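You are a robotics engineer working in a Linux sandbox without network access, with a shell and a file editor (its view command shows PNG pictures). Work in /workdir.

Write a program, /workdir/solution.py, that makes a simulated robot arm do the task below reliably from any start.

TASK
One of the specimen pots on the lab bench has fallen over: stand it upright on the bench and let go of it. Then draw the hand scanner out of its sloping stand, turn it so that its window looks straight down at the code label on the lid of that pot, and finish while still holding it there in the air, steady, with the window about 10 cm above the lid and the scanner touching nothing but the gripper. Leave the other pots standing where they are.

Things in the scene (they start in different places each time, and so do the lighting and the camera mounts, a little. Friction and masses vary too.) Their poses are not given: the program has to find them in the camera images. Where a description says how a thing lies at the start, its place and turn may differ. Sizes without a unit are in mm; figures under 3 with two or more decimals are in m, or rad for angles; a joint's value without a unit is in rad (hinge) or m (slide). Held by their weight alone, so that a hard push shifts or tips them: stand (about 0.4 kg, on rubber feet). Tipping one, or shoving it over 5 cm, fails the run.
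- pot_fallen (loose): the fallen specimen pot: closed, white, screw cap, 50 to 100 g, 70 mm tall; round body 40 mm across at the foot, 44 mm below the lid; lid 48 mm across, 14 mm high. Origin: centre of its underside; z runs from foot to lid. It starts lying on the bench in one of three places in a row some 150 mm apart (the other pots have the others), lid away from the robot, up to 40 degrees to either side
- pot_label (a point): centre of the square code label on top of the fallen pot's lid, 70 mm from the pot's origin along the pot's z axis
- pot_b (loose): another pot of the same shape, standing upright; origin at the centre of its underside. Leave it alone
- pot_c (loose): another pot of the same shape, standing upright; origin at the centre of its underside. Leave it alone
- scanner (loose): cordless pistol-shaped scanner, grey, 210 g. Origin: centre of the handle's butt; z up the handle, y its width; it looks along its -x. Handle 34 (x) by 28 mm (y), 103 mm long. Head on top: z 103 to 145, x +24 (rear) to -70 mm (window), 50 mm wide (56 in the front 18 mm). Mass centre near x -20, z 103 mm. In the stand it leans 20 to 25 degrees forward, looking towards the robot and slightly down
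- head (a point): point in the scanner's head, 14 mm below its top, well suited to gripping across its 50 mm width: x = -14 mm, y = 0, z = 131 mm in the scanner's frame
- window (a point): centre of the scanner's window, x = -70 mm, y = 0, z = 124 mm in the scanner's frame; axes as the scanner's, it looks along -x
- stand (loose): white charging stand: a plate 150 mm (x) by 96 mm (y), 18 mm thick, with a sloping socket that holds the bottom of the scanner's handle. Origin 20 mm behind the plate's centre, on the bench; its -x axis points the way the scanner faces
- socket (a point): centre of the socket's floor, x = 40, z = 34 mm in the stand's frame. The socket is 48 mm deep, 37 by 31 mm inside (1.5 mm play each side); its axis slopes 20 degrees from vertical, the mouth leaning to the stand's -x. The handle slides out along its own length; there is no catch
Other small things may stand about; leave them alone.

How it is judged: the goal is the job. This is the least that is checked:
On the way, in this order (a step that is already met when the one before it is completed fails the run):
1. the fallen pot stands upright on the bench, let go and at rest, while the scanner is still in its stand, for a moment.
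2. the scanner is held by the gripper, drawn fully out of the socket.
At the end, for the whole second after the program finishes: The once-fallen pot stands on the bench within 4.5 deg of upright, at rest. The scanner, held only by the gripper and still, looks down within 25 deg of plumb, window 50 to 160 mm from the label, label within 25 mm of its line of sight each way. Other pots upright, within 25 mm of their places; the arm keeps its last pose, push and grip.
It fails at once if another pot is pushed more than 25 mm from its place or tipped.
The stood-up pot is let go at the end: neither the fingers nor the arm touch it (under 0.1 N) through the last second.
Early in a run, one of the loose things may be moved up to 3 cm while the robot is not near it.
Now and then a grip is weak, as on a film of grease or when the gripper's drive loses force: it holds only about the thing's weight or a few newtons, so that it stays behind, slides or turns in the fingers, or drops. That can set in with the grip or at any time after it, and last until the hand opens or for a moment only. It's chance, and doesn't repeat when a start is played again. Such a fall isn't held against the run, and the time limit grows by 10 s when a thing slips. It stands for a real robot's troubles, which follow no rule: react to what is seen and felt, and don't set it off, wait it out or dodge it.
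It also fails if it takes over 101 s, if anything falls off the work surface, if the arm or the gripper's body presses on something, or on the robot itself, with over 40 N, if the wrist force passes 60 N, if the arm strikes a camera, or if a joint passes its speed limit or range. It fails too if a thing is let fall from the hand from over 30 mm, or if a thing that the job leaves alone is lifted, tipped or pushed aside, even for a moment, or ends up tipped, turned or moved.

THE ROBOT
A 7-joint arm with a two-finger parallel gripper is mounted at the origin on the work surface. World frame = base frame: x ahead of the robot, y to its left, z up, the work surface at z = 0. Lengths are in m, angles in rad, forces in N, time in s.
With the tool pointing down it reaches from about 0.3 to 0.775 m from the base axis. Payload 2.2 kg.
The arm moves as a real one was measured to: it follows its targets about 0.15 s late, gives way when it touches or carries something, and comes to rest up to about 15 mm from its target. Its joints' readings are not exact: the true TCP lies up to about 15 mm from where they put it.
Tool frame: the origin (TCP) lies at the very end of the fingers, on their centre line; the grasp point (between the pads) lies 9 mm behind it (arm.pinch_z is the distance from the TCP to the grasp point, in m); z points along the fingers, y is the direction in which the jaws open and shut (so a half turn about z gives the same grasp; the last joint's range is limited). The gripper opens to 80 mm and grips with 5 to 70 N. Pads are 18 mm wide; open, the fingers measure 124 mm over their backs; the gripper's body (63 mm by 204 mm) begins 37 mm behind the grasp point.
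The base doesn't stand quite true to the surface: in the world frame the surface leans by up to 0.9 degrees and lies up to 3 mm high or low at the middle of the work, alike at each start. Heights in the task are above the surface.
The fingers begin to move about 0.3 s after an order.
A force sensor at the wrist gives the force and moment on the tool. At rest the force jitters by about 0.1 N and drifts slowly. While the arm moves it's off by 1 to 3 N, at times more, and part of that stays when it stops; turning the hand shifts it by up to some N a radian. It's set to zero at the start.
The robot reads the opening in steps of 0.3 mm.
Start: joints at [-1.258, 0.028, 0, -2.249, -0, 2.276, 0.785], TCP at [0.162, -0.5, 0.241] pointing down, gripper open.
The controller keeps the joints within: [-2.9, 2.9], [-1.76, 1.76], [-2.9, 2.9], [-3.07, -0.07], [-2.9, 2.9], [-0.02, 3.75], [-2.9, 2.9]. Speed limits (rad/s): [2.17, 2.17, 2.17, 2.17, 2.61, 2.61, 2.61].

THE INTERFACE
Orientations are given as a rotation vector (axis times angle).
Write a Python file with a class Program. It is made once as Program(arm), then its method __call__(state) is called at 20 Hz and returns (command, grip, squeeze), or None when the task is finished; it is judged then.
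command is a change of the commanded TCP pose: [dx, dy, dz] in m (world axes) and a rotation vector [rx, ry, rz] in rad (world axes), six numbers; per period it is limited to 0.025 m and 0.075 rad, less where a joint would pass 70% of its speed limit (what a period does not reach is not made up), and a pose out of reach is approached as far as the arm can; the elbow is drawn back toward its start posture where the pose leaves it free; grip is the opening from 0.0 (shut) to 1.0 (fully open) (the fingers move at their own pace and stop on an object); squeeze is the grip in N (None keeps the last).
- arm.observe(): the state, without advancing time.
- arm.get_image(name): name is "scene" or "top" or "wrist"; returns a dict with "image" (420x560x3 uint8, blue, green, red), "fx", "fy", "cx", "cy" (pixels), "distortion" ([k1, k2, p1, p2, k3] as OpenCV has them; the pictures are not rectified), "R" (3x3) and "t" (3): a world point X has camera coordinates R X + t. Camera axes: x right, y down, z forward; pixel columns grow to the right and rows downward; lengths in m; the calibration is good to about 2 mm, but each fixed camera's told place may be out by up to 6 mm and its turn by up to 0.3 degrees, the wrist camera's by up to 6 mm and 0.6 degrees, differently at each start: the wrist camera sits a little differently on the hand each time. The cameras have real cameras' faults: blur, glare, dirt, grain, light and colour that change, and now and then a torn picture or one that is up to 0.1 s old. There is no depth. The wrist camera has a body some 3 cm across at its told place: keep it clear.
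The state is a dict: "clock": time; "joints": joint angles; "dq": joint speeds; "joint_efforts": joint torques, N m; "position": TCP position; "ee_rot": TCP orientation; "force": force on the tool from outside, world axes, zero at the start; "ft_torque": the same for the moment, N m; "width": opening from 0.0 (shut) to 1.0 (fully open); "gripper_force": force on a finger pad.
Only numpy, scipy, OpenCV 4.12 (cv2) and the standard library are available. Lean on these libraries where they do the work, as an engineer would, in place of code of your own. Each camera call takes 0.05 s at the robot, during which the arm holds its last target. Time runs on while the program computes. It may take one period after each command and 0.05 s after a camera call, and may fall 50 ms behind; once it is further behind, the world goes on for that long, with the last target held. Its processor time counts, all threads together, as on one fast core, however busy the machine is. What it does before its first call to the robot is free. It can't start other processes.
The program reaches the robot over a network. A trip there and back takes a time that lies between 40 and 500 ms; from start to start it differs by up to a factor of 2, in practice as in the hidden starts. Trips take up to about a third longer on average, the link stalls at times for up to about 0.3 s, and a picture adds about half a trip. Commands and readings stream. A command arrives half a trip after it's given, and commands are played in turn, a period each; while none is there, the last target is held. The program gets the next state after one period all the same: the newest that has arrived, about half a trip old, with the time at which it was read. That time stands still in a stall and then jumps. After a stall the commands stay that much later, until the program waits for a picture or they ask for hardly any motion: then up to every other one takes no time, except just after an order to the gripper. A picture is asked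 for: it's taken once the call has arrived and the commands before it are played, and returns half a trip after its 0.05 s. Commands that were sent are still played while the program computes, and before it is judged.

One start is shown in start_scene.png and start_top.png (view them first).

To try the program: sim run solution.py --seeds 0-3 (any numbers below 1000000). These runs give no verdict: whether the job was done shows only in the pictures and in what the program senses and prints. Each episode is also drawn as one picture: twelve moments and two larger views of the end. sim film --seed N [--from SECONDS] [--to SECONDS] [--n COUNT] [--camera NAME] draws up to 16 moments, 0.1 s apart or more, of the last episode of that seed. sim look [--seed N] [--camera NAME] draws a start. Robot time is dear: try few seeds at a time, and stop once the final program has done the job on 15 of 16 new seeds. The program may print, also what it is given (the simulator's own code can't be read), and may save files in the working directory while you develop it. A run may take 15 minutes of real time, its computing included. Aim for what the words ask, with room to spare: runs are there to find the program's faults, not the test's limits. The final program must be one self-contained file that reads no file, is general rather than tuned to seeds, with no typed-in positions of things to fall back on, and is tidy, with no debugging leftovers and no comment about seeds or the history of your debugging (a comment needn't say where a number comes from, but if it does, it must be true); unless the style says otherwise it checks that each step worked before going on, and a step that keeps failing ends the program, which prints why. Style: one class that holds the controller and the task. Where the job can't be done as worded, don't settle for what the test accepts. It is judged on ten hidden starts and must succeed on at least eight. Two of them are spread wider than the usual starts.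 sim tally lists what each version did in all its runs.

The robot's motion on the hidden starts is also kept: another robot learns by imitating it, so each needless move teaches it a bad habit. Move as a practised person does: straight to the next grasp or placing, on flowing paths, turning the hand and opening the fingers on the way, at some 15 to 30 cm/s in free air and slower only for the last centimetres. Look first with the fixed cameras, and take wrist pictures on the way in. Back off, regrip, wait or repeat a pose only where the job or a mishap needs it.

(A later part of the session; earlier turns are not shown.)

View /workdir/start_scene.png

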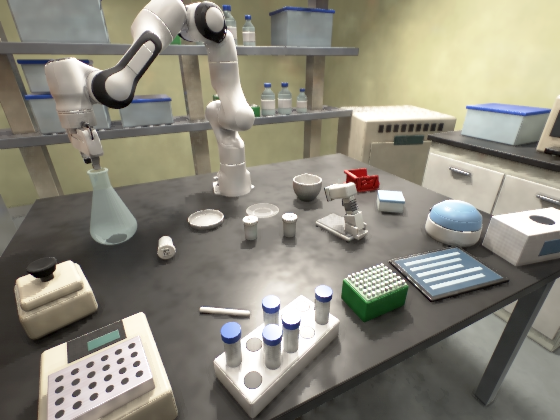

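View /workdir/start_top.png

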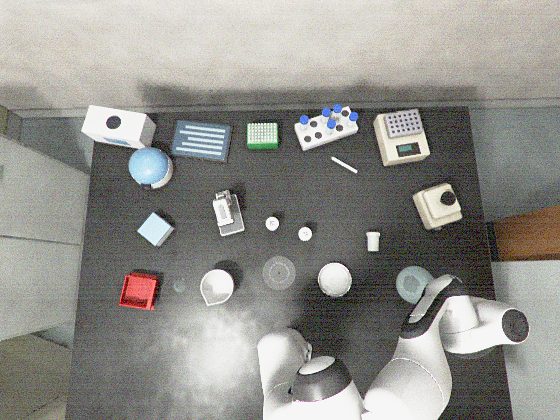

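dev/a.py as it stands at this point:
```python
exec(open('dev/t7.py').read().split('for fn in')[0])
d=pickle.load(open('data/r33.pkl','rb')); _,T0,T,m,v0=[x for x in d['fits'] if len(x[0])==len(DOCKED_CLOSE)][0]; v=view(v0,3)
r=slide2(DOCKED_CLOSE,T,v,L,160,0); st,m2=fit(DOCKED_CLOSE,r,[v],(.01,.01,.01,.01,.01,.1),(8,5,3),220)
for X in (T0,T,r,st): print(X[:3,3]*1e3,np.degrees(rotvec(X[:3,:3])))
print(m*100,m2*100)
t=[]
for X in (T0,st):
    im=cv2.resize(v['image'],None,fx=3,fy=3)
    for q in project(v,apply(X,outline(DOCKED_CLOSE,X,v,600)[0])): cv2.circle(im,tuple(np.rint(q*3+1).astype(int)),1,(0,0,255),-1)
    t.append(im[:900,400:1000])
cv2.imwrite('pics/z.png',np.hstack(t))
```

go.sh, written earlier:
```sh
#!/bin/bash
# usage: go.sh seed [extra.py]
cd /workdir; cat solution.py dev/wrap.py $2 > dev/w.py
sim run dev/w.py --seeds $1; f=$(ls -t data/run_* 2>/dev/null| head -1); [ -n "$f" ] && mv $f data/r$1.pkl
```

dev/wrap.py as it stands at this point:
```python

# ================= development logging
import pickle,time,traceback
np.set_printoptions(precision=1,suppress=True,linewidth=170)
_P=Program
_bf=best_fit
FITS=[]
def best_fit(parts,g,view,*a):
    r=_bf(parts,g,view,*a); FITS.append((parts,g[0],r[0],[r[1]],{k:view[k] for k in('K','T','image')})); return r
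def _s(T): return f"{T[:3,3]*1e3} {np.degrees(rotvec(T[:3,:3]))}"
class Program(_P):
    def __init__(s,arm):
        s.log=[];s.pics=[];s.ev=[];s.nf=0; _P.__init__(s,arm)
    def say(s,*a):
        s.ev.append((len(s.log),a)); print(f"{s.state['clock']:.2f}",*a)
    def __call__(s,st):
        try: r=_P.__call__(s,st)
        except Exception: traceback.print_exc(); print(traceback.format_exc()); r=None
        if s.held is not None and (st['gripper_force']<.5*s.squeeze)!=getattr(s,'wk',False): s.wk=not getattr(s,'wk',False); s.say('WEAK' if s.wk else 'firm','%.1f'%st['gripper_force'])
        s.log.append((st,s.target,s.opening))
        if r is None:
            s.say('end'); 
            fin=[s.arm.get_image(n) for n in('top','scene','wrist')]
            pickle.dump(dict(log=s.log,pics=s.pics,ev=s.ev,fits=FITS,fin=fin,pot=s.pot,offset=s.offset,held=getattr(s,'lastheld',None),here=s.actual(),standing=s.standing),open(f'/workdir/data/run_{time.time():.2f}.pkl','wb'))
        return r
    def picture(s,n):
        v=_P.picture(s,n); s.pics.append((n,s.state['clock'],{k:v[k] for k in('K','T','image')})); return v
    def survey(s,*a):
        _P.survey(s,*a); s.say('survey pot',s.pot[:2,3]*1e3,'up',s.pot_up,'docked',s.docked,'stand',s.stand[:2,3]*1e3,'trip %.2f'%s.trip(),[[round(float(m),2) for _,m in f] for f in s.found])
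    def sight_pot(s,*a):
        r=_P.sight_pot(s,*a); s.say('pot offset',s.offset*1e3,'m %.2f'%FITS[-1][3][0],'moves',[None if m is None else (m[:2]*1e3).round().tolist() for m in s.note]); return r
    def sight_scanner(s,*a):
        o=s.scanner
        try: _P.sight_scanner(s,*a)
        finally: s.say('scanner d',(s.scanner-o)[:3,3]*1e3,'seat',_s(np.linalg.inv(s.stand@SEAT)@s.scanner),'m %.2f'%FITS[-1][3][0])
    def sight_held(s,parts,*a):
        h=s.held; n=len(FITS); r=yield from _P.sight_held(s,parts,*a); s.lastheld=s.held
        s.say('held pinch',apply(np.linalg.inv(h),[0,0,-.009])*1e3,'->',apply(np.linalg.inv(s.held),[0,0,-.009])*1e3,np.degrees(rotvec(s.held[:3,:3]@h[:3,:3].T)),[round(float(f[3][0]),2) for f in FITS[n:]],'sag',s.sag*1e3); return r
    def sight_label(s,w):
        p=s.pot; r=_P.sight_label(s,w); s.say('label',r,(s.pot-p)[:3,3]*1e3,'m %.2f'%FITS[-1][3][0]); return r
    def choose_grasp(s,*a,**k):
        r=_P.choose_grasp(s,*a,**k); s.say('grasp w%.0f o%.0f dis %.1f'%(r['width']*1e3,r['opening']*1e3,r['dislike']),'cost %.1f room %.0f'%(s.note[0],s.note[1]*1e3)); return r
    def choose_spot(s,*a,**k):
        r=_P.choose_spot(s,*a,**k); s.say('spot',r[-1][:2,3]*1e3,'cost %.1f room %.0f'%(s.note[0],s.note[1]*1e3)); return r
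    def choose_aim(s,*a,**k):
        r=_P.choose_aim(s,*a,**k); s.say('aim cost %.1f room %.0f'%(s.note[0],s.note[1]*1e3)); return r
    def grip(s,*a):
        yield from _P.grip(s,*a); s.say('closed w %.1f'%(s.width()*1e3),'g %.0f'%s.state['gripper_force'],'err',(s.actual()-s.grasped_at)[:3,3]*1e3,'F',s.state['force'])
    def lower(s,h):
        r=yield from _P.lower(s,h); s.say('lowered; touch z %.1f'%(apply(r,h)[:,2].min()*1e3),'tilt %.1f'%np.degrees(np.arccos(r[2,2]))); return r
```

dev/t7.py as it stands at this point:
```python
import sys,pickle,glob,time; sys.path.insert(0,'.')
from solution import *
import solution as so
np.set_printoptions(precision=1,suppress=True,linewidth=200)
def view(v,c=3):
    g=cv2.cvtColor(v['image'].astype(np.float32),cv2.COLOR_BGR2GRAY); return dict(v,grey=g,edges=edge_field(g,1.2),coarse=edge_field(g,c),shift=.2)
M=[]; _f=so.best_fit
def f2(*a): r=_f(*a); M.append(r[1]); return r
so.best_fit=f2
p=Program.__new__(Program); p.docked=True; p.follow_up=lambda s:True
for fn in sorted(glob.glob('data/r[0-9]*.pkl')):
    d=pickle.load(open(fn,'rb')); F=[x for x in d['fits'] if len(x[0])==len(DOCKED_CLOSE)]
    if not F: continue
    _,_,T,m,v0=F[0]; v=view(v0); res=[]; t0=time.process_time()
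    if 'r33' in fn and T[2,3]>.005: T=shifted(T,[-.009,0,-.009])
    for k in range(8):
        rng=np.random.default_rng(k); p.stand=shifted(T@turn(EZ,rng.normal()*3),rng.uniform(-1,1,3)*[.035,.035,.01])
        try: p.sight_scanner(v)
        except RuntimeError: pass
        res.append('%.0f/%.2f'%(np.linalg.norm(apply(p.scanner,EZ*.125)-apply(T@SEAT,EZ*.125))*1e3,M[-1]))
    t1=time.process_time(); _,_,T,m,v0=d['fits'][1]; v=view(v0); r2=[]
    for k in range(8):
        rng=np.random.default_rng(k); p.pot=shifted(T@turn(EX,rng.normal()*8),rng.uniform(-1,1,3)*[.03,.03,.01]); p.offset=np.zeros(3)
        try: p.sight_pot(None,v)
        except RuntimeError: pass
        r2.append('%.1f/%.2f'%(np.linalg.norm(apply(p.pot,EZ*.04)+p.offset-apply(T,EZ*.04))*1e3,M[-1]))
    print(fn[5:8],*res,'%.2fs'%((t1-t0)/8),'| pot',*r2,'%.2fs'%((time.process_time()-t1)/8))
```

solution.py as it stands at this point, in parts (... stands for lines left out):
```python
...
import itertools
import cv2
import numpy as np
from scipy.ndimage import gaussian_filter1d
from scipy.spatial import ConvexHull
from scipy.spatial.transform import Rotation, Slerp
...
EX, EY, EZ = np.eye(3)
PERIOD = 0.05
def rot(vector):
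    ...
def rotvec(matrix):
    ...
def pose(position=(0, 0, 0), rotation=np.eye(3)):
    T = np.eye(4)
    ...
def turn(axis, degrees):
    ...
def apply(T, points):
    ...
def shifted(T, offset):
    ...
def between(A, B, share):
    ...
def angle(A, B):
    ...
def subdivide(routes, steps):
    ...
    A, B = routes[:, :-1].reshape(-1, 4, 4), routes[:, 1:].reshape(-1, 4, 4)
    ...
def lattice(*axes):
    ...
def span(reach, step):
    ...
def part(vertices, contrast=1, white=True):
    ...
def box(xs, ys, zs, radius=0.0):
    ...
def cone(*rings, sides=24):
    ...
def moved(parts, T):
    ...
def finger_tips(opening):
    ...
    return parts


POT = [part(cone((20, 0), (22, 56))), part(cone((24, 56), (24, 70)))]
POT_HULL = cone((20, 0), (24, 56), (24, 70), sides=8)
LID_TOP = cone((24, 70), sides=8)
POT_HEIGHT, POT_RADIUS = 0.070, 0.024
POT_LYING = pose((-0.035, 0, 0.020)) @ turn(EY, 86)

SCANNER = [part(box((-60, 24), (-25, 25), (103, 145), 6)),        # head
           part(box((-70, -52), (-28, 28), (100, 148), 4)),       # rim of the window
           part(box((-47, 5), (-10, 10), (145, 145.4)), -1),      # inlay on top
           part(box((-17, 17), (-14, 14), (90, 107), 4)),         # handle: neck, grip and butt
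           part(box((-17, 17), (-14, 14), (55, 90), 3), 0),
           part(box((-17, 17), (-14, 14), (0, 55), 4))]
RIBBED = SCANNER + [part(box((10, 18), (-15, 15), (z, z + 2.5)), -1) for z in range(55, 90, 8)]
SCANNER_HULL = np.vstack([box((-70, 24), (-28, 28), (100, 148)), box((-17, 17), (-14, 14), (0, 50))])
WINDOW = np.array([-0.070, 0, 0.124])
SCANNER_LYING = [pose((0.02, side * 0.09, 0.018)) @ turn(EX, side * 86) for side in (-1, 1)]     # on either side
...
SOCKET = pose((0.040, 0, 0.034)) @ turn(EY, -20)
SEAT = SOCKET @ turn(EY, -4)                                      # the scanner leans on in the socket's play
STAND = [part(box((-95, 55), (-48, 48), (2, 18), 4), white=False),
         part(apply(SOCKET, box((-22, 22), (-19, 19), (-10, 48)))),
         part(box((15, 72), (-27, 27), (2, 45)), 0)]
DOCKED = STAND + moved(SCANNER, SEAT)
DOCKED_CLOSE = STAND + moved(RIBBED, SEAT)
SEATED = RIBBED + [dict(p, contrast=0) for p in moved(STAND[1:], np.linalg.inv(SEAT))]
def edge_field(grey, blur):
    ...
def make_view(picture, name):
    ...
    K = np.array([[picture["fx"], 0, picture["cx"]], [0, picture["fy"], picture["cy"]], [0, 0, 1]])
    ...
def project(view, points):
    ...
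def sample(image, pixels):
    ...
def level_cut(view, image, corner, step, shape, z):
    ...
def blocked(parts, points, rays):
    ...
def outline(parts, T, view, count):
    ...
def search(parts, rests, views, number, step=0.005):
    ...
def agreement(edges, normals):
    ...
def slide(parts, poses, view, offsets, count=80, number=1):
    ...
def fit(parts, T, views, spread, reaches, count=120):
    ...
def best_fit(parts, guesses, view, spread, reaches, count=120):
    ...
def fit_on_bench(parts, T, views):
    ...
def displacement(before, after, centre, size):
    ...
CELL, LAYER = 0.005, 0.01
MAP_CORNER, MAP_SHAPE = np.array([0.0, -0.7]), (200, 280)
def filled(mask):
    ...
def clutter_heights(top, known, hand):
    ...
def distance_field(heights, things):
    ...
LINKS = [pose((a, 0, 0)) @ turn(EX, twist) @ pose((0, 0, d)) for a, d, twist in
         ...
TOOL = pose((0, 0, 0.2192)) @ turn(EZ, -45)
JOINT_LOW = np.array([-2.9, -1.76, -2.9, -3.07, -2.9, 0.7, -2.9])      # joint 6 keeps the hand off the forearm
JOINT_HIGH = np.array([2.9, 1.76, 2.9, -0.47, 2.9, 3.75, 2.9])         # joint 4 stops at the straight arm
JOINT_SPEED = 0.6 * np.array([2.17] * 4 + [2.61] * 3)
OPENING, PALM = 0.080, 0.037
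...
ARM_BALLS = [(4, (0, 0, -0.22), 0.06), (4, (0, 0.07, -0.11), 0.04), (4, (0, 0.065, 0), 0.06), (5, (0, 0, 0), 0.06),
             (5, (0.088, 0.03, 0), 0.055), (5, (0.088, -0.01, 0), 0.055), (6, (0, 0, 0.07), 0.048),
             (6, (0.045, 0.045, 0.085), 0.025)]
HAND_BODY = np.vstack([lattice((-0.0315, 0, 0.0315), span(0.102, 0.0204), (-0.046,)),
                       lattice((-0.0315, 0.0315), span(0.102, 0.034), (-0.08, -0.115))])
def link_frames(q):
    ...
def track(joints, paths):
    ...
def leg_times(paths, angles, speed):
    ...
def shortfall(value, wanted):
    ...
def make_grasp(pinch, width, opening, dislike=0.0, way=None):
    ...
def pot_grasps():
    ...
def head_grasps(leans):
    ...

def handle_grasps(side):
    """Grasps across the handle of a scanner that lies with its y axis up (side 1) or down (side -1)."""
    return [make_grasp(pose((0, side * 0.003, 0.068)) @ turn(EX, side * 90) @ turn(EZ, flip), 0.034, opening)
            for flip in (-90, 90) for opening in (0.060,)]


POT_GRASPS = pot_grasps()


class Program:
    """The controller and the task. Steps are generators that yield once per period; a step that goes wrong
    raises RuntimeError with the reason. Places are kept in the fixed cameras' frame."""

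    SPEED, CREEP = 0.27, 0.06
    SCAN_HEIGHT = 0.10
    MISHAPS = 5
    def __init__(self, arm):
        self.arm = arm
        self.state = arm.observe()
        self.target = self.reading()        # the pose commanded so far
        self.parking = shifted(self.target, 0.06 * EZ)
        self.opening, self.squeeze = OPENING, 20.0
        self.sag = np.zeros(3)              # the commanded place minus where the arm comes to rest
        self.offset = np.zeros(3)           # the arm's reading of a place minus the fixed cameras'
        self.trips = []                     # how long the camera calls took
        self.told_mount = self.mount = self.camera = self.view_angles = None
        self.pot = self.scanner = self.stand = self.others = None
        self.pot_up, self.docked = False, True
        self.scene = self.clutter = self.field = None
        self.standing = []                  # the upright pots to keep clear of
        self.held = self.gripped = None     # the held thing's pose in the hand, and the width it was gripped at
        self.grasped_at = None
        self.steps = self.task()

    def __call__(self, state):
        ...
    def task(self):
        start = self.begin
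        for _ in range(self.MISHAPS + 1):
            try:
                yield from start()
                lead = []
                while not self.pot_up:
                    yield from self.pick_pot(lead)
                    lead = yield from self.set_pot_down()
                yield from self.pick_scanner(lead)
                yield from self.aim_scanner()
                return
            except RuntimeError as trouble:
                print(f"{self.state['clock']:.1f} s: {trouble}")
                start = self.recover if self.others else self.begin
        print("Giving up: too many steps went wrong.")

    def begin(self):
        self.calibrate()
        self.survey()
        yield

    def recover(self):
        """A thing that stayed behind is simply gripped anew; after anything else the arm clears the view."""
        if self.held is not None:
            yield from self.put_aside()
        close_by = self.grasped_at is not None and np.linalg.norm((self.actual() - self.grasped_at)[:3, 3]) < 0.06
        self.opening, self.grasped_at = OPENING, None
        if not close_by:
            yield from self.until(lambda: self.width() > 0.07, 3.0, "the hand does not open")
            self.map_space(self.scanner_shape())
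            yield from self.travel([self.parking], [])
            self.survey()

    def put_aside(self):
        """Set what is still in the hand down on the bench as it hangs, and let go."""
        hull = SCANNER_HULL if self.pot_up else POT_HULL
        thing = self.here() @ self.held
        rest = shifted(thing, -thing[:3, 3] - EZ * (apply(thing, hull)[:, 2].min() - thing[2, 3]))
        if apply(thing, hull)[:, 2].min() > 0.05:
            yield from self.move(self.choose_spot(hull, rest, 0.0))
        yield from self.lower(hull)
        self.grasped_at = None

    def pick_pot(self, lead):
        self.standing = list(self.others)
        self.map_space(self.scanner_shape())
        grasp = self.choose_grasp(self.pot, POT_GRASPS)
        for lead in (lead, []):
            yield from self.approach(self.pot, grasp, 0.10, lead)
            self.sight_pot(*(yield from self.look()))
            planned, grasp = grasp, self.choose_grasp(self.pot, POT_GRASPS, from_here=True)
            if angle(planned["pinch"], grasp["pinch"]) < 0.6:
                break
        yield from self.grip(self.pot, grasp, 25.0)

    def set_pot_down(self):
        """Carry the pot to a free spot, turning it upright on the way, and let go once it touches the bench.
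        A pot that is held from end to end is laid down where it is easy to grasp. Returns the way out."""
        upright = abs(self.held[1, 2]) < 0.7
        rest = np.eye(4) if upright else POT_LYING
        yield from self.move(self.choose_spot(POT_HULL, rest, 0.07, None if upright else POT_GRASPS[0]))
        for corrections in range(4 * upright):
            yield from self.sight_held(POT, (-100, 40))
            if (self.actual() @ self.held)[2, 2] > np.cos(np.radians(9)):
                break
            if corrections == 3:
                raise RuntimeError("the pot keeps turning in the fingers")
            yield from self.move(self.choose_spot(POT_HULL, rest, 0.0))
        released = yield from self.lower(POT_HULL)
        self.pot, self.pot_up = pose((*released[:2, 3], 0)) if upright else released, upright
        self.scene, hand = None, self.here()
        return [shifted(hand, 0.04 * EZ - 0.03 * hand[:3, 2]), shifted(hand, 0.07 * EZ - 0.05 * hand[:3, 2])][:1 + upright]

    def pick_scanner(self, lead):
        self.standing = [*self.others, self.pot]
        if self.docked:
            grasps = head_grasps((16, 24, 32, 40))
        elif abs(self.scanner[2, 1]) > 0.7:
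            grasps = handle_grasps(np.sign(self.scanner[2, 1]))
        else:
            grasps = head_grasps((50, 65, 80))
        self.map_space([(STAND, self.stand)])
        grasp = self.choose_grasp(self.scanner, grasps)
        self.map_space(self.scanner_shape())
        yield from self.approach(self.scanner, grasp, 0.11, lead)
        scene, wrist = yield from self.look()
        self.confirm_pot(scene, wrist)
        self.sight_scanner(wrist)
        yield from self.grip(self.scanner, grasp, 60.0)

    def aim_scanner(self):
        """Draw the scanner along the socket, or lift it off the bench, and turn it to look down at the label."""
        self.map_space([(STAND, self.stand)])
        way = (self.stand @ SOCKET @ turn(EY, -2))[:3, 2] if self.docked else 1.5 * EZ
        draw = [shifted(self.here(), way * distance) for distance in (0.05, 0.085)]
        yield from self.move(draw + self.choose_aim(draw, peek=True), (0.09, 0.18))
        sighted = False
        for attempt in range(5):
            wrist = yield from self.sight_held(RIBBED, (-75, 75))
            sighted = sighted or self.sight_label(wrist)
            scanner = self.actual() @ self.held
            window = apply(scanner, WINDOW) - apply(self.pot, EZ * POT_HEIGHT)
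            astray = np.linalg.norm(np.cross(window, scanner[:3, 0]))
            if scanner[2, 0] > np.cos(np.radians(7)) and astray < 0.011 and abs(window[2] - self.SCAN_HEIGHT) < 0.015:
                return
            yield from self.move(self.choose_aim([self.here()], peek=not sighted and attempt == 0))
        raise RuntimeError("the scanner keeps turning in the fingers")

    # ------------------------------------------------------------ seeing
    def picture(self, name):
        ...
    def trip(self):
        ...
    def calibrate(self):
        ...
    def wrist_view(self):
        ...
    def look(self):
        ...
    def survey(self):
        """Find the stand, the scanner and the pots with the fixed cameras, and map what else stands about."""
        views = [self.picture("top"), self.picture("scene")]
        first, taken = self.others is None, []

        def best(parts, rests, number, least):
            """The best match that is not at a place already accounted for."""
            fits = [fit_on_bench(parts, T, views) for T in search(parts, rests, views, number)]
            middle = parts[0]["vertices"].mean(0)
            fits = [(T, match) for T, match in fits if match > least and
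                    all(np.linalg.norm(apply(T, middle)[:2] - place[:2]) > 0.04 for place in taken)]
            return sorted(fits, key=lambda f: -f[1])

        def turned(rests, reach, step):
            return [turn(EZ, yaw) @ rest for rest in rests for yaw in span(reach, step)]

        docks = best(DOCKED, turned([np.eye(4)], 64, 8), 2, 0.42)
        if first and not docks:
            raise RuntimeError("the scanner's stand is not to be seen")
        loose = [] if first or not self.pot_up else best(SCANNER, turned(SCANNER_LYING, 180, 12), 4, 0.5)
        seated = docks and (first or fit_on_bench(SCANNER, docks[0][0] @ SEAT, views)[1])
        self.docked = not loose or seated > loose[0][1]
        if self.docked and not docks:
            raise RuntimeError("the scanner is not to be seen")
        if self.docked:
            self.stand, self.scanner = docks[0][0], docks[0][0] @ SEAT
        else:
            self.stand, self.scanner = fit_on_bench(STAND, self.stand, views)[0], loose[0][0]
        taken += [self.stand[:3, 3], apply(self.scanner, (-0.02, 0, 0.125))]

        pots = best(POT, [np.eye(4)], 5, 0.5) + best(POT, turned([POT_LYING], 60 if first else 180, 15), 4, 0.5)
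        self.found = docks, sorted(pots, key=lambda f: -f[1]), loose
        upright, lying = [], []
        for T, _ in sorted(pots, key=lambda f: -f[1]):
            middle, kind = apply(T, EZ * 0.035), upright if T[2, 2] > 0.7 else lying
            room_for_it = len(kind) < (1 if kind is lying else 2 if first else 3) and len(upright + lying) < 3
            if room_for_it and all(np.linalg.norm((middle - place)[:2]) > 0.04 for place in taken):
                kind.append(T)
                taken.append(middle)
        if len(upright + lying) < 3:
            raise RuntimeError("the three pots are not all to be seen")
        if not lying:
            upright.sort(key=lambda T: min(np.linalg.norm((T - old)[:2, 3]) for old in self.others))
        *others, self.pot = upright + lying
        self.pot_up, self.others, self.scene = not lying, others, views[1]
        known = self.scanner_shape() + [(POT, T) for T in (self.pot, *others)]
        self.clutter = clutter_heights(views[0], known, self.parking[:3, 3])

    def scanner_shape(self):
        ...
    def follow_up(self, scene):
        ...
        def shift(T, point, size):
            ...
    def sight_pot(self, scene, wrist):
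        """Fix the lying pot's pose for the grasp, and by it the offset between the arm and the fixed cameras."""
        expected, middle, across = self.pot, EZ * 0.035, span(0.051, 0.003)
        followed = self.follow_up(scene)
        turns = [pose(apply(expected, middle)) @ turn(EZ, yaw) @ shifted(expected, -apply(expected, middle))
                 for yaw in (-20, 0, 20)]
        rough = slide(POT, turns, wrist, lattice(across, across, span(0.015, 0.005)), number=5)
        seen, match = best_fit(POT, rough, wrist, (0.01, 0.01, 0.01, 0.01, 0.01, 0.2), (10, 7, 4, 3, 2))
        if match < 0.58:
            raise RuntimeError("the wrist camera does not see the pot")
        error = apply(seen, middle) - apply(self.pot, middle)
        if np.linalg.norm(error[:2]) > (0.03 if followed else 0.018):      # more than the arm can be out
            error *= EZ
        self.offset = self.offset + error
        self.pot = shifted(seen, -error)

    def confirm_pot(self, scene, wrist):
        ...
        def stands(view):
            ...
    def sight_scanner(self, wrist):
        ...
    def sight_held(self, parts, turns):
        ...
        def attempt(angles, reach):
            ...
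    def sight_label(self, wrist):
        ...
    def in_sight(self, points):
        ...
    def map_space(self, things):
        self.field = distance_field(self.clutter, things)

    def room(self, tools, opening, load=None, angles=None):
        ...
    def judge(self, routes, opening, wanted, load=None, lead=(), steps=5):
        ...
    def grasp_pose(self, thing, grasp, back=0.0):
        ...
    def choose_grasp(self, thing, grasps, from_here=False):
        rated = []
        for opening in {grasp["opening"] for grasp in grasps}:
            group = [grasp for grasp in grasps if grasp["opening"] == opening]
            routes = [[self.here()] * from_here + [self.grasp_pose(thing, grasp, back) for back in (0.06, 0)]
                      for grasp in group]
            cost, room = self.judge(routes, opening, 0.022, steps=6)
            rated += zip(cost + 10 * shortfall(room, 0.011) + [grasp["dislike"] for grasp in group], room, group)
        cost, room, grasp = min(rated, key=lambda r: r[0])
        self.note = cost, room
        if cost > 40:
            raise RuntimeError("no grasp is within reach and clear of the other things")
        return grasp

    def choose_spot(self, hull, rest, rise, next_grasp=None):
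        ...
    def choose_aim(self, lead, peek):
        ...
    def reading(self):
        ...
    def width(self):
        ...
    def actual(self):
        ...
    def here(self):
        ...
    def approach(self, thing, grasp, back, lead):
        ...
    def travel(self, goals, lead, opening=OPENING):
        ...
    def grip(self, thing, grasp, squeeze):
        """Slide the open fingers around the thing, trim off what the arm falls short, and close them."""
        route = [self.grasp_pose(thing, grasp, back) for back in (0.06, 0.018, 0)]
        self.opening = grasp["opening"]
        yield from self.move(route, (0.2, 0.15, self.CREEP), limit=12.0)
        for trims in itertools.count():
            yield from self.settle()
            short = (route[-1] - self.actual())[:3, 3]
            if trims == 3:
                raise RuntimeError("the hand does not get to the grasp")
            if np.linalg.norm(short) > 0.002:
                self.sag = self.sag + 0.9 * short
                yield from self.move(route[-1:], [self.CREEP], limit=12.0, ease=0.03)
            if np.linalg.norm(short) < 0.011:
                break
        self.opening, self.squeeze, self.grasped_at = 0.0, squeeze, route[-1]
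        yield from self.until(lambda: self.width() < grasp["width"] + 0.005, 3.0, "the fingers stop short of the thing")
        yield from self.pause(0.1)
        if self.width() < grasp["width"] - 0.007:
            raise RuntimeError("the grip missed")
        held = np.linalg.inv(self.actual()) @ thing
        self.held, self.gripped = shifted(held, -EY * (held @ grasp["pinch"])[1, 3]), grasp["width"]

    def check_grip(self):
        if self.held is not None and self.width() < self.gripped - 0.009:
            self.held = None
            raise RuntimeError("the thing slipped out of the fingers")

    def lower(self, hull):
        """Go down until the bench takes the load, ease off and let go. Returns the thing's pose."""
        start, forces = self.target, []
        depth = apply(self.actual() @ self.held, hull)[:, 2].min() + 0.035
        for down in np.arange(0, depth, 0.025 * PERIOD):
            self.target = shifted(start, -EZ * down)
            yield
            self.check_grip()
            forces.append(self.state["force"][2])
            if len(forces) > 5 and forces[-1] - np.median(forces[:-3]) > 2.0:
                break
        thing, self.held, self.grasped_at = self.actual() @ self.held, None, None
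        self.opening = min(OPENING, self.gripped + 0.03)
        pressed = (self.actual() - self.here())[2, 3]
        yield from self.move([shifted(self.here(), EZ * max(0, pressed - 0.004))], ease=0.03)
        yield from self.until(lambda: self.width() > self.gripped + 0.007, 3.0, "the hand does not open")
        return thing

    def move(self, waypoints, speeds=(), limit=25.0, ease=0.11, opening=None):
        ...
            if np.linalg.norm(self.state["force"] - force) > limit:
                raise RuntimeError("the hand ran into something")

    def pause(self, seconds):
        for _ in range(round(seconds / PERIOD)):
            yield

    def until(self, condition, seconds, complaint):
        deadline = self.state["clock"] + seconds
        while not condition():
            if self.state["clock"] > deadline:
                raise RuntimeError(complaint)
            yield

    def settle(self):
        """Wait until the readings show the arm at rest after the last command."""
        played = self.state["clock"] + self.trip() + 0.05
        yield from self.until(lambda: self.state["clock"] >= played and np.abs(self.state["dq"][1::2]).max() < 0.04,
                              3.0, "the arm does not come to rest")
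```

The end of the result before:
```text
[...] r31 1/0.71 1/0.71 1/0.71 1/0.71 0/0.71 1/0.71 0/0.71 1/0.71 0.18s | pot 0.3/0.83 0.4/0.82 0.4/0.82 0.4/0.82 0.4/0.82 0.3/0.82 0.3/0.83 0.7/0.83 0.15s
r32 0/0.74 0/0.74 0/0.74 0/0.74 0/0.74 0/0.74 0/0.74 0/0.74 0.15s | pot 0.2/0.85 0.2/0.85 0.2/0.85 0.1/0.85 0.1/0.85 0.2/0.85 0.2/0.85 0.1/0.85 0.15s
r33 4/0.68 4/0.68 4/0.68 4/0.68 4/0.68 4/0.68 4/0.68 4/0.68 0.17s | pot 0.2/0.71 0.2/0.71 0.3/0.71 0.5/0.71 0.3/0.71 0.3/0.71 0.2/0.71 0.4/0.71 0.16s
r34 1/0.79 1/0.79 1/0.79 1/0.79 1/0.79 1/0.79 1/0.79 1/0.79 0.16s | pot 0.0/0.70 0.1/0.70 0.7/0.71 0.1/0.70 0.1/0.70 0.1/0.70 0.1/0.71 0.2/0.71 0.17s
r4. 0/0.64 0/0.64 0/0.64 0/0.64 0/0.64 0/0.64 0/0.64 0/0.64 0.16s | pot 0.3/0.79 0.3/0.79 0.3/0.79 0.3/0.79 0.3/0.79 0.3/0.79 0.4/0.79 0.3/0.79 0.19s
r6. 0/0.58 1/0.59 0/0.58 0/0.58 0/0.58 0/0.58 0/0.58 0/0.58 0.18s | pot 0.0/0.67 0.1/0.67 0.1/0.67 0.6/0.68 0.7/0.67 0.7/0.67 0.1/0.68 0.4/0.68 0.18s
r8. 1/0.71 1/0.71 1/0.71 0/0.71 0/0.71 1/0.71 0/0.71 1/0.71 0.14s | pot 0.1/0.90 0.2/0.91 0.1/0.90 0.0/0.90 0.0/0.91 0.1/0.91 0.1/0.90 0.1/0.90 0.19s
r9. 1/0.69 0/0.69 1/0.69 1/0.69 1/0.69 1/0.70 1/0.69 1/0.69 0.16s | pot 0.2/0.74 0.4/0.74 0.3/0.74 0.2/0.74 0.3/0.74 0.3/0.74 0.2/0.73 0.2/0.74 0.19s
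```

```bash
cd /workdir; python3 - <<'E'
s=open('solution.py').read()
a=s.index("    def recover(self)"); b=s.index("    def pick_pot")
s=s[:a]+'''    def recover(self):
        """A thing that stayed behind is simply gripped anew; after anything else the arm clears the view."""
        grasped_at, self.grasped_at = self.grasped_at, None
        close_by = grasped_at is not None and np.linalg.norm((self.actual() - grasped_at)[:3, 3]) < 0.08
        if self.held is not None and close_by:
            yield from self.move([grasped_at], [self.CREEP])
        elif self.held is not None:
            yield from self.put_aside()
        if self.opening == 0:
            yield from self.release()
        if not close_by:
            self.map_space(self.scanner_shape())
            yield from self.travel([self.parking], [])
            self.survey()

    def put_aside(self):
        """Set what is still in the hand down on a free spot: the scanner on rim and butt if the grip allows,
        anything else as it hangs."""
        hull = SCANNER_HULL if self.pot_up else POT_HULL
        rest = pose(rotation=(self.here() @ self.held)[:3, :3])
        rest = shifted(rest, -EZ * apply(rest, hull)[:, 2].min())
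        if self.pot_up and abs(self.held[1, 1]) > 0.7:
            rest = SCANNER_LYING[-1]
        yield from self.move(self.choose_spot(hull, rest, 0.02))
        yield from self.settle()
        released = yield from self.lower(hull)
        if self.pot_up:
            self.scanner = released
        yield from self.move(self.way_out())

'''+s[b:]
s=s.replace('''        self.scene, hand = None, self.here()
        return [shifted(hand, 0.04 * EZ - 0.03 * hand[:3, 2]), shifted(hand, 0.07 * EZ - 0.05 * hand[:3, 2])][:1 + upright]
''','''        self.scene = None
        return self.way_out()[:1 + upright]

    def way_out(self):
        """Waypoints that take the open fingers up and back from a thing."""
        hand = self.here()
        return [shifted(hand, 0.04 * EZ - 0.03 * hand[:3, 2]), shifted(hand, 0.07 * EZ - 0.05 * hand[:3, 2])]
''')
s=s.replace("head_grasps((50, 65, 80))","head_grasps((40, 50, 62, 75))").replace("side * 0.003, 0.068)) @ turn(EX, side * 90) @ turn(EZ, flip), 0.034, opening)\n            for flip in (-90, 90) for opening in (0.060,)]","side * 0.003, 0.066)) @ turn(EX, side * 90) @ turn(EZ, flip), 0.034, 0.060)\n            for flip in (-90, 90)]")
s=s.replace('''        sighted = False
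        for attempt in range(5):
            wrist = yield from self.sight_held(RIBBED, (-75, 75))
            sighted = sighted or self.sight_label(wrist)
''','''        sighted, slips = False, 0
        for attempt in range(5):
            before = self.held
            wrist = yield from self.sight_held(RIBBED, (-75, 75))
            slid = np.linalg.norm(apply(before, WINDOW) - apply(self.held, WINDOW)) > 0.009
            slips += slid
            if slips == 3:
                break
            sighted = sighted or self.sight_label(wrist)
''')
s=s.replace('''abs(window[2] - self.SCAN_HEIGHT) < 0.015:
                return
            yield from self.move(self.choose_aim([self.here()], peek=not sighted and attempt == 0))
        raise RuntimeError("the scanner keeps turning in the fingers")''','''abs(window[2] - self.SCAN_HEIGHT) < 0.015:
                if not slid:
                    return
            else:
                yield from self.move(self.choose_aim([self.here()], peek=not sighted and attempt == 0))
        raise RuntimeError("the scanner keeps moving in the fingers")''')
s=s.replace("        self.map_space([(STAND, self.stand)])\n        way =","        self.drawn = True\n        self.map_space([(STAND, self.stand)])\n        way =")
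s=s.replace("self.pot_up, self.docked = False, True","self.pot_up, self.docked, self.drawn = False, True, False")
s=s.replace("loose = [] if first or not self.pot_up else best(SCANNER, turned(SCANNER_LYING, 180, 12), 4, 0.5)","loose = best(SCANNER, turned(SCANNER_LYING, 180, 12), 5, 0.5) if self.drawn else []")
a=s.index("        self.opening, self.squeeze, self.grasped_at = 0.0"); b=s.index("    def check_grip")
s=s[:a]+'''        self.squeeze, self.gripped, self.grasped_at = squeeze, grasp["width"], route[-1]
        for _ in range(3):
            self.opening = 0.0
            yield from self.until(lambda: self.width() < self.gripped + 0.005, 3.0, "the fingers stop short of the thing")
            firm = yield from self.until(lambda: self.state["gripper_force"] > squeeze / 2, 0.5)
            if self.width() < self.gripped - 0.007:
                raise RuntimeError("the grip missed")
            if firm:
                held = np.linalg.inv(self.actual()) @ thing
                self.held = shifted(held, -EY * (held @ grasp["pinch"])[1, 3])      # the fingers centre it
                return
            yield from self.release()
        raise RuntimeError("the grip stays weak")

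    def release(self):
        self.held, self.opening = None, min(OPENING, self.gripped + 0.03)
        yield from self.until(lambda: self.width() > self.gripped + 0.007, 3.0, "the hand does not open")

'''+s[b:]
a=s.index("        thing, self.held, self.grasped_at = self.actual()"); b=s.index("    def move(")
s=s[:a]+'''        thing, self.grasped_at = self.actual() @ self.held, None
        pressed = (self.actual() - self.here())[2, 3]
        self.target = shifted(self.target, EZ * np.clip(pressed - 0.004, 0, 0.02))
        yield from self.release()
        return thing

'''+s[b:]
s=s.replace('''    def until(self, condition, seconds, complaint):
        deadline = self.state["clock"] + seconds
        while not condition():
            if self.state["clock"] > deadline:
                raise RuntimeError(complaint)
            yield
''','''    def until(self, condition, seconds, complaint=None):
        """Wait for a condition. If the time runs out, raise the complaint or, without one, return False."""
        deadline = self.state["clock"] + seconds
        while not condition():
            if self.state["clock"] > deadline:
                if complaint:
                    raise RuntimeError(complaint)
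                return False
            yield
        return True
''')
open('solution.py','w').write(s)
E
cat > dev/inj.py <<'E'
_Q=Program
class Program(_Q):
    """FAULTS: {grip number: (kind, start s after the grip, duration)}"""
    ng=0; tg=0
    def grip(s,*a):
        yield from _Q.grip(s,*a); s.ng+=1; s.tg=len(s.log); s.live=True
    def __call__(s,st):
        r=_Q.__call__(s,st)
        if r is None or s.ng not in FAULTS: return r
        kind,t0,dur=FAULTS[s.ng]; t=(len(s.log)-s.tg)*.05
        if s.opening>0: s.live=False
        if s.live and t0<=t<t0+dur: return (r[0],r[1],5.) if kind=='weak' else (r[0],(s.gripped+.006)/.08,r[2])
        return r
E
f(){ (echo "FAULTS=$2"; cat dev/inj.py) > dev/x.py; dev/go.sh $1 dev/x.py | grep -v "1 run\|printed"; }
f 30 "{1:('open',0,0.7),3:('weak',1.8,99)}"; f 31 "{1:('open',1.0,0.5),3:('open',1.4,0.5)}"
```

```text
seed 30: ran (42.72 s, 1.06 s of it while the program computed)
  peaks (forces smoothed over 0.04 s; joint_speed as a share of its limit): {'wrist_N': 9.92, 'joint_speed': 0.63}
    0.95 survey pot [460.2 -79.1] up False docked True stand [510.6 302.2] trip 0.35 [[0.83, 0.68], [0.86, 0.83, 0.75, 0.7, 0.59, 0.56, 0.56], []]
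    1.23 grasp w43 o74 dis 0.7 cost 1.8 room 18
    4.82 pot offset [ 9.5 -9.2  2.5] m 0.78 moves [[0.0, 0.0], [0.0, 0.0], [0.0, 0.0], [0.0, 4.0]]
    4.82 grasp w43 o74 dis 0.7 cost 2.1 room 16
    7.94 closed w 42.0 g 25 err [-0.5 -0.   1.1] F [-0.1  0.1 -0.4]
    7.94 spot [449.8   4.3] cost 2.4 room 45
    8.49 WEAK 4.4
    9.3 s: the thing slipped out of the fingers
    14.07 survey pot [462.7 -83.2] up False docked True stand [510.5 302.2] trip 0.35 [[0.83, 0.69], [0.86, 0.84, 0.77, 0.72, 0.7, 0.61, 0.59], []]
    14.07 grasp w48 o74 dis 1.5 cost 3.9 room 13
    18.12 pot offset [ 9.1 -9.   2.6] m 0.79 moves [[0.0, 0.0], [0.0, 0.0], [0.0, 0.0], [0.0, 4.0]]
    18.12 grasp w48 o74 dis 1.9 cost 3.8 room 14
    21.23 closed w 47.1 g 25 err [-0.6  0.2  0.9] F [-0.  -0.1 -0.1]
    21.23 spot [451.4   6.9] cost 2.4 room 46
    21.23 firm 25.0
    24.68 held pinch [-1.2  0.2 62.7] -> [-0.5  0.2 62.6] [0.3 1.2 0.5] [0.83] sag [0.2 1.4 6.8]
    26.76 lowered; touch z -1.8 tilt 2.1
    26.76 grasp w50 o80 dis 0.0 cost 0.2 room 64
    30.57 scanner d [2.9 1.6 2.4] seat [-0.4  0.1 -0.1] [0.  0.  0.1] m 0.74
    33.73 closed w 49.3 g 60 err [-1.9 -0.3  0.4] F [ 0.3 -0.2  1.8]
    33.73 aim cost 4.0 room 32
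    35.73 WEAK 4.9
    38.23 held pinch [ -1.4  -0.  126.3] -> [ -1.6   0.2 122.2] [ 0.8  0.4 -0.6] [0.73] sag [ 0.1 -2.   4.5]
    38.23 label True [ -1.1 -15.7  -4.9] m 0.76
    38.23 aim cost 0.6 room 95
    40.27 held pinch [ -1.6   0.2 122.2] -> [ -1.6   0.2 122.1] [0.2 0.  0.1] [0.72] sag [-2.8 -2.1  2.4]
    40.27 end
seed 30 drawn, picture: /workdir/pics/film_41_30.png
seed 31: stopped at 52.77 s: the arm or the gripper's body pressed on something with over 40 N (gripper body/arm wrist3 on pot_fallen_c0) (52.77 s, 1.85 s of it while the program computed)
  peaks (forces smoothed over 0.04 s; joint_speed as a share of its limit): {'wrist_N': 41.1, 'joint_speed': 0.61}
    0.84 survey pot [637.3 -65.2] up False docked True stand [530.5 289.9] trip 0.30 [[0.76, 0.6], [0.84, 0.79, 0.7, 0.7, 0.59, 0.59, 0.51], []]
    1.11 grasp w43 o74 dis 0.0 cost 0.5 room 27
    5.17 pot offset [  1.4 -12.3   4.7] m 0.81 moves [None, None, [-18.0, 8.0], [-2.0, 0.0]]
    5.17 grasp w43 o74 dis 0.0 cost 0.4 room 42
    8.30 closed w 42.9 g 13 err [ 2.2 -0.  -1.2] F [-0.3  0.  -0.2]
    8.30 spot [690.1   6.5] cost 3.2 room 41
    9.99 WEAK 0.7
    10.7 s: the thing slipped out of the fingers
    16.32 survey pot [715.8  62.5] up False docked True stand [530.6 289.8] trip 0.33 [[0.76, 0.6], [0.79, 0.79, 0.7, 0.59, 0.56, 0.56, 0.51, 0.5], []]
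    16.32 grasp w43 o74 dis 0.0 cost 0.7 room 33
    21.07 pot offset [  0.1   3.2 -13.3] m 0.70 moves [[0.0, 0.0], [0.0, 0.0], [0.0, 0.0], [-2.0, 0.0]]
    21.07 grasp w43 o74 dis 0.0 cost 0.6 room 33
    24.22 closed w 41.7 g 25 err [ 2.4 -0.6  7.7] F [-0.8 -1.9 11.6]
    24.22 spot [712.1  63.4] cost 9.4 room 45
    24.22 firm 24.9
    27.54 held pinch [-10.3   0.1  40.8] -> [-0.7 -1.2 44.3] [-0.2 -1.2 -0.3] [0.82] sag [2.  1.2 1.4]
    28.69 lowered; touch z 9.6 tilt 1.6
    28.69 grasp w50 o80 dis 0.0 cost 0.3 room 64
    31.68 scanner d [ -0.6 -13.1  21.3] seat [-0.5 -0.6 -0.1] [-0.3  0.1  0.2] m 0.72
    34.69 closed w 49.6 g 32 err [-0.5  0.5  0.5] F [-0.3  1.   0.5]
    34.69 aim cost 3.2 room 31
    36.69 WEAK 0.0
    37.7 s: the thing slipped out of the fingers
    43.40 survey pot [701.9  68.6] up True docked False stand [534.7 288.8] trip 0.33 [[0.43], [0.81, 0.79, 0.69, 0.62, 0.6, 0.58, 0.57, 0.55], [0.74, 0.52, 0.51, 0.5]]
    43.40 grasp w34 o60 dis 0.0 cost 22.7 room 0
    48.67 scanner d [ -5.2 -13.8  18.2] seat [ 167.4  -41.9 -100.8] [ 63.5 -28.9 -66.6] m 0.68
seed 31 drawn, picture: /workdir/pics/film_42_31.png
```

```bash
cd /workdir; ls -t data/*.pkl | head -3; sim film --seed 31 --from 14 --to 25 --n 12 --camera wrist
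```

View /workdir/pics/film_42_31.png

```text
data/r30.pkl
data/r34.pkl
data/r33.pkl
picture: /workdir/pics/part_3_31.png
```

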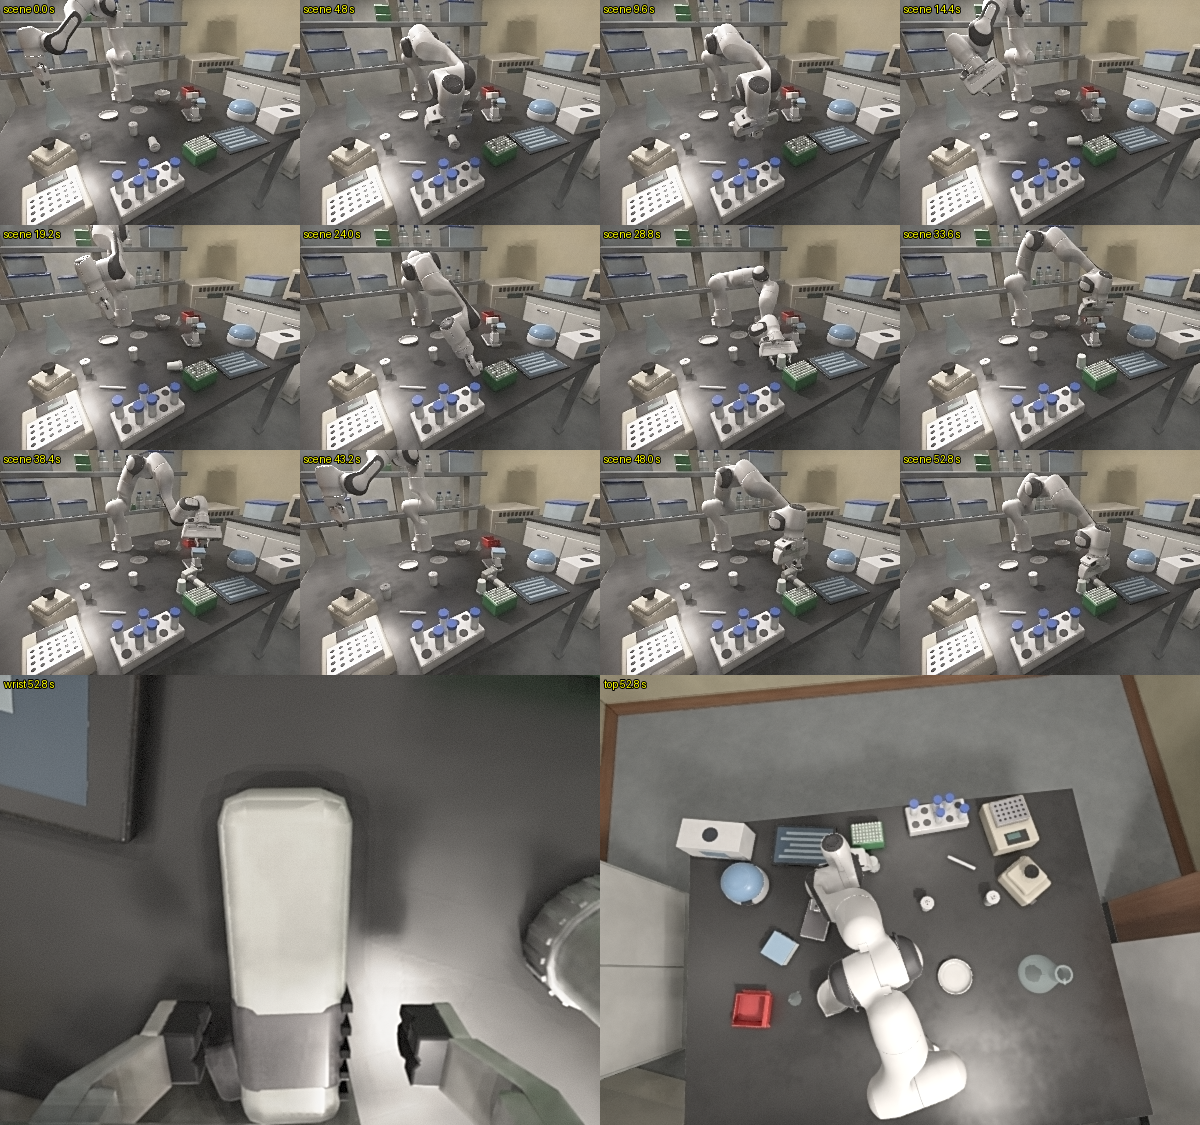

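```bash
cd /workdir; python3 - <<'E'
s=open('solution.py').read()
s=s.replace('''POT_LYING = pose((-0.035, 0, 0.020)) @ turn(EY, 86)
''','''POT_LYING = pose((-0.035, 0, 0.020)) @ turn(EY, 86)
END_FOR_END = np.linalg.inv(POT_LYING) @ turn(EZ, 180) @ POT_LYING
''')
s=s.replace('''number=5)
        seen, match = best_fit(POT, rough, wrist, (0.01, 0.01, 0.01, 0.01, 0.01, 0.2), (10, 7, 4, 3, 2))
''','''number=5)
        if self.mishaps:                                                    # it may have tumbled
            rough += slide(POT, [T @ END_FOR_END for T in turns], wrist, shifts, number=5)
        seen, match = best_fit(POT, rough, wrist, (0.01, 0.01, 0.01, 0.01, 0.01, 0.2), (10, 7, 4, 3, 2))
''').replace("        rough = slide(POT, turns, wrist, lattice(across, across, span(0.015, 0.005)), number=5)","        shifts = lattice(across, across, span(0.015, 0.005))\n        rough = slide(POT, turns, wrist, shifts, number=5)")
s=s.replace('''        for _ in range(self.MISHAPS + 1):
            try:''','''        while self.mishaps <= self.MISHAPS:
            try:''').replace('''                start = self.recover if''','''                self.mishaps += 1
                start = self.recover if''').replace("        self.grasped_at = None\n        self.steps","        self.grasped_at = None\n        self.mishaps = 0\n        self.steps")
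s=s.replace('''            self.sight_pot(*(yield from self.look()))
            planned, grasp = grasp, self.choose_grasp(self.pot, POT_GRASPS, from_here=True)
            if angle(planned["pinch"], grasp["pinch"]) < 0.6:''','''            self.sight_pot(*(yield from self.look()))
            grasp = self.choose_grasp(self.pot, POT_GRASPS, from_here=True)
            if angle(self.here(), self.grasp_pose(self.pot, grasp)) < 0.7:''')
s=s.replace('''        pots = best(POT, [np.eye(4)], 5, 0.5) + best(POT, turned([POT_LYING], 60 if first else 180, 15), 4, 0.5)
''','''        pots = best(POT, turned([POT_LYING], 60 if first else 180, 15), 4, 0.5)
        if not first:
            pots += [fit_on_bench(POT, T @ END_FOR_END, views) for T, _ in pots]
        pots += best(POT, [np.eye(4)], 5, 0.5)
''')
a=s.index("    return [make_grasp(pose((0, side * 0.003"); b=s.index("POT_GRASPS = ")
s=s[:a]+'''    return [make_grasp(pose((0, side * up, along)) @ turn(EX, side * 90 + lean) @ turn(EZ, flip), 0.034, 0.060,
                       50 * (0.066 - along) + 100 * up + abs(lean) / 20, side * EY)
            for along, up, lean, flip in itertools.product((0.066, 0.045), (0.003, 0.010), (0, -20, 20), (-90, 90))]


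'''+s[b:]
s=s.replace('''        if cost > 40:
            raise RuntimeError("no grasp''','''        if room < 0.003 and self.caution == 1:                              # the clutter's heights are upper guesses
            self.caution = 0.6
            self.map_space(self.mapped)
            return self.choose_grasp(thing, grasps, from_here)
        if room < 0.003 or cost > 40:
            raise RuntimeError("no grasp''')
s=s.replace("        self.field = distance_field(self.clutter, things)","        self.field, self.mapped = distance_field(self.caution * self.clutter, things), things")
s=s.replace("self.scene = self.clutter = self.field = None","self.scene = self.clutter = self.field = self.mapped = None\n        self.caution = 1")
a=s.index("        self.opening = grasp[\"opening\"]\n        yield from self.move(route"); b=s.index("        self.squeeze, self.gripped, self.grasped_at")
s=s[:a]+'''        self.opening, free = grasp["opening"], self.state["force"]
        yield from self.move(route, (0.2, 0.15, self.CREEP), limit=10.0)
        for trims in itertools.count():
            yield from self.settle()
            short = (route[-1] - self.actual())[:3, 3]
            gap, touching = np.linalg.norm(short), np.linalg.norm(self.state["force"] - free) > 5
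            if trims == 3 or touching and gap > 0.007:
                raise RuntimeError("the hand does not get to the grasp")
            if gap > 0.002 and not touching:
                self.sag = self.sag + 0.9 * short
                yield from self.move(route[-1:], [self.CREEP], limit=10.0, ease=0.03)
            if gap < 0.011:
                break
'''+s[b:]
open('solution.py','w').write(s)
w=open('dev/wrap.py').read()
w=w.replace("    def picture(s,n):","""    def dump(s):
        pickle.dump(dict(log=s.log,ev=s.ev,fits=FITS,pics=s.pics),open('/workdir/data/part.pkl','wb'))
    def picture(s,n):
        if s.mishaps: s.dump()""")
open('dev/wrap.py','w').write(w)
E
cat > dev/t8.py <<'E'
exec(open('dev/t7.py').read().split('for fn in')[0])
for fn in sorted(glob.glob('data/r[0-9]*.pkl')):
    d=pickle.load(open(fn,'rb')); _,_,T,m,v0=d['fits'][1]; v=view(v0); a=span(.03,.003); L=lattice(a,a,span(.015,.005))
    print(fn[5:8],['%.2f'%_f(POT,slide(POT,[X],v,L,number=5),v,(0.01, 0.01, 0.01, 0.01, 0.01, 0.2), (10, 7, 4, 3, 2))[1] for X in (T,T@END_FOR_END)],end=' ')
    V=[dict(view(d['pics'][k][2]),shift=sh) for k,sh in((1,1.5),(2,2.5))]
    for x in V: x['edges']=edge_field(x['grey'],.8)
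    P=search(POT,[turn(EZ,y)@POT_LYING for y in span(60,15)],[dict(x,coarse=edge_field(x['grey'],1.2),slack=k) for x,k in zip(V,(1,5))],1)[0]; P,m=fit_on_bench(POT,P,V)
    print('fixed %.2f %.2f'%(m,fit_on_bench(POT,P@END_FOR_END,V)[1]))
E
python3 dev/t8.py
```

```text
r1. ['0.81', '0.54'] fixed 0.81 0.75
r13 ['0.87', '0.59'] fixed 0.84 0.77
r16 ['0.81', '0.65'] fixed 0.80 0.74
r19 ['0.89', '0.66'] fixed 0.62 0.61
r3. ['0.91', '0.66'] fixed 0.88 0.81
r30 ['0.78', '0.57'] fixed 0.86 0.80
r31 ['0.82', '0.60'] fixed 0.84 0.80
r32 ['0.85', '0.58'] fixed 0.84 0.78
r33 ['0.71', '0.56'] fixed 0.82 0.78
r34 ['0.70', '0.56'] fixed 0.88 0.84
r4. ['0.79', '0.55'] fixed 0.78 0.73
r6. ['0.67', '0.47'] fixed 0.83 0.78
r8. ['0.90', '0.72'] fixed 0.86 0.80
r9. ['0.74', '0.53'] fixed 0.78 0.74
```

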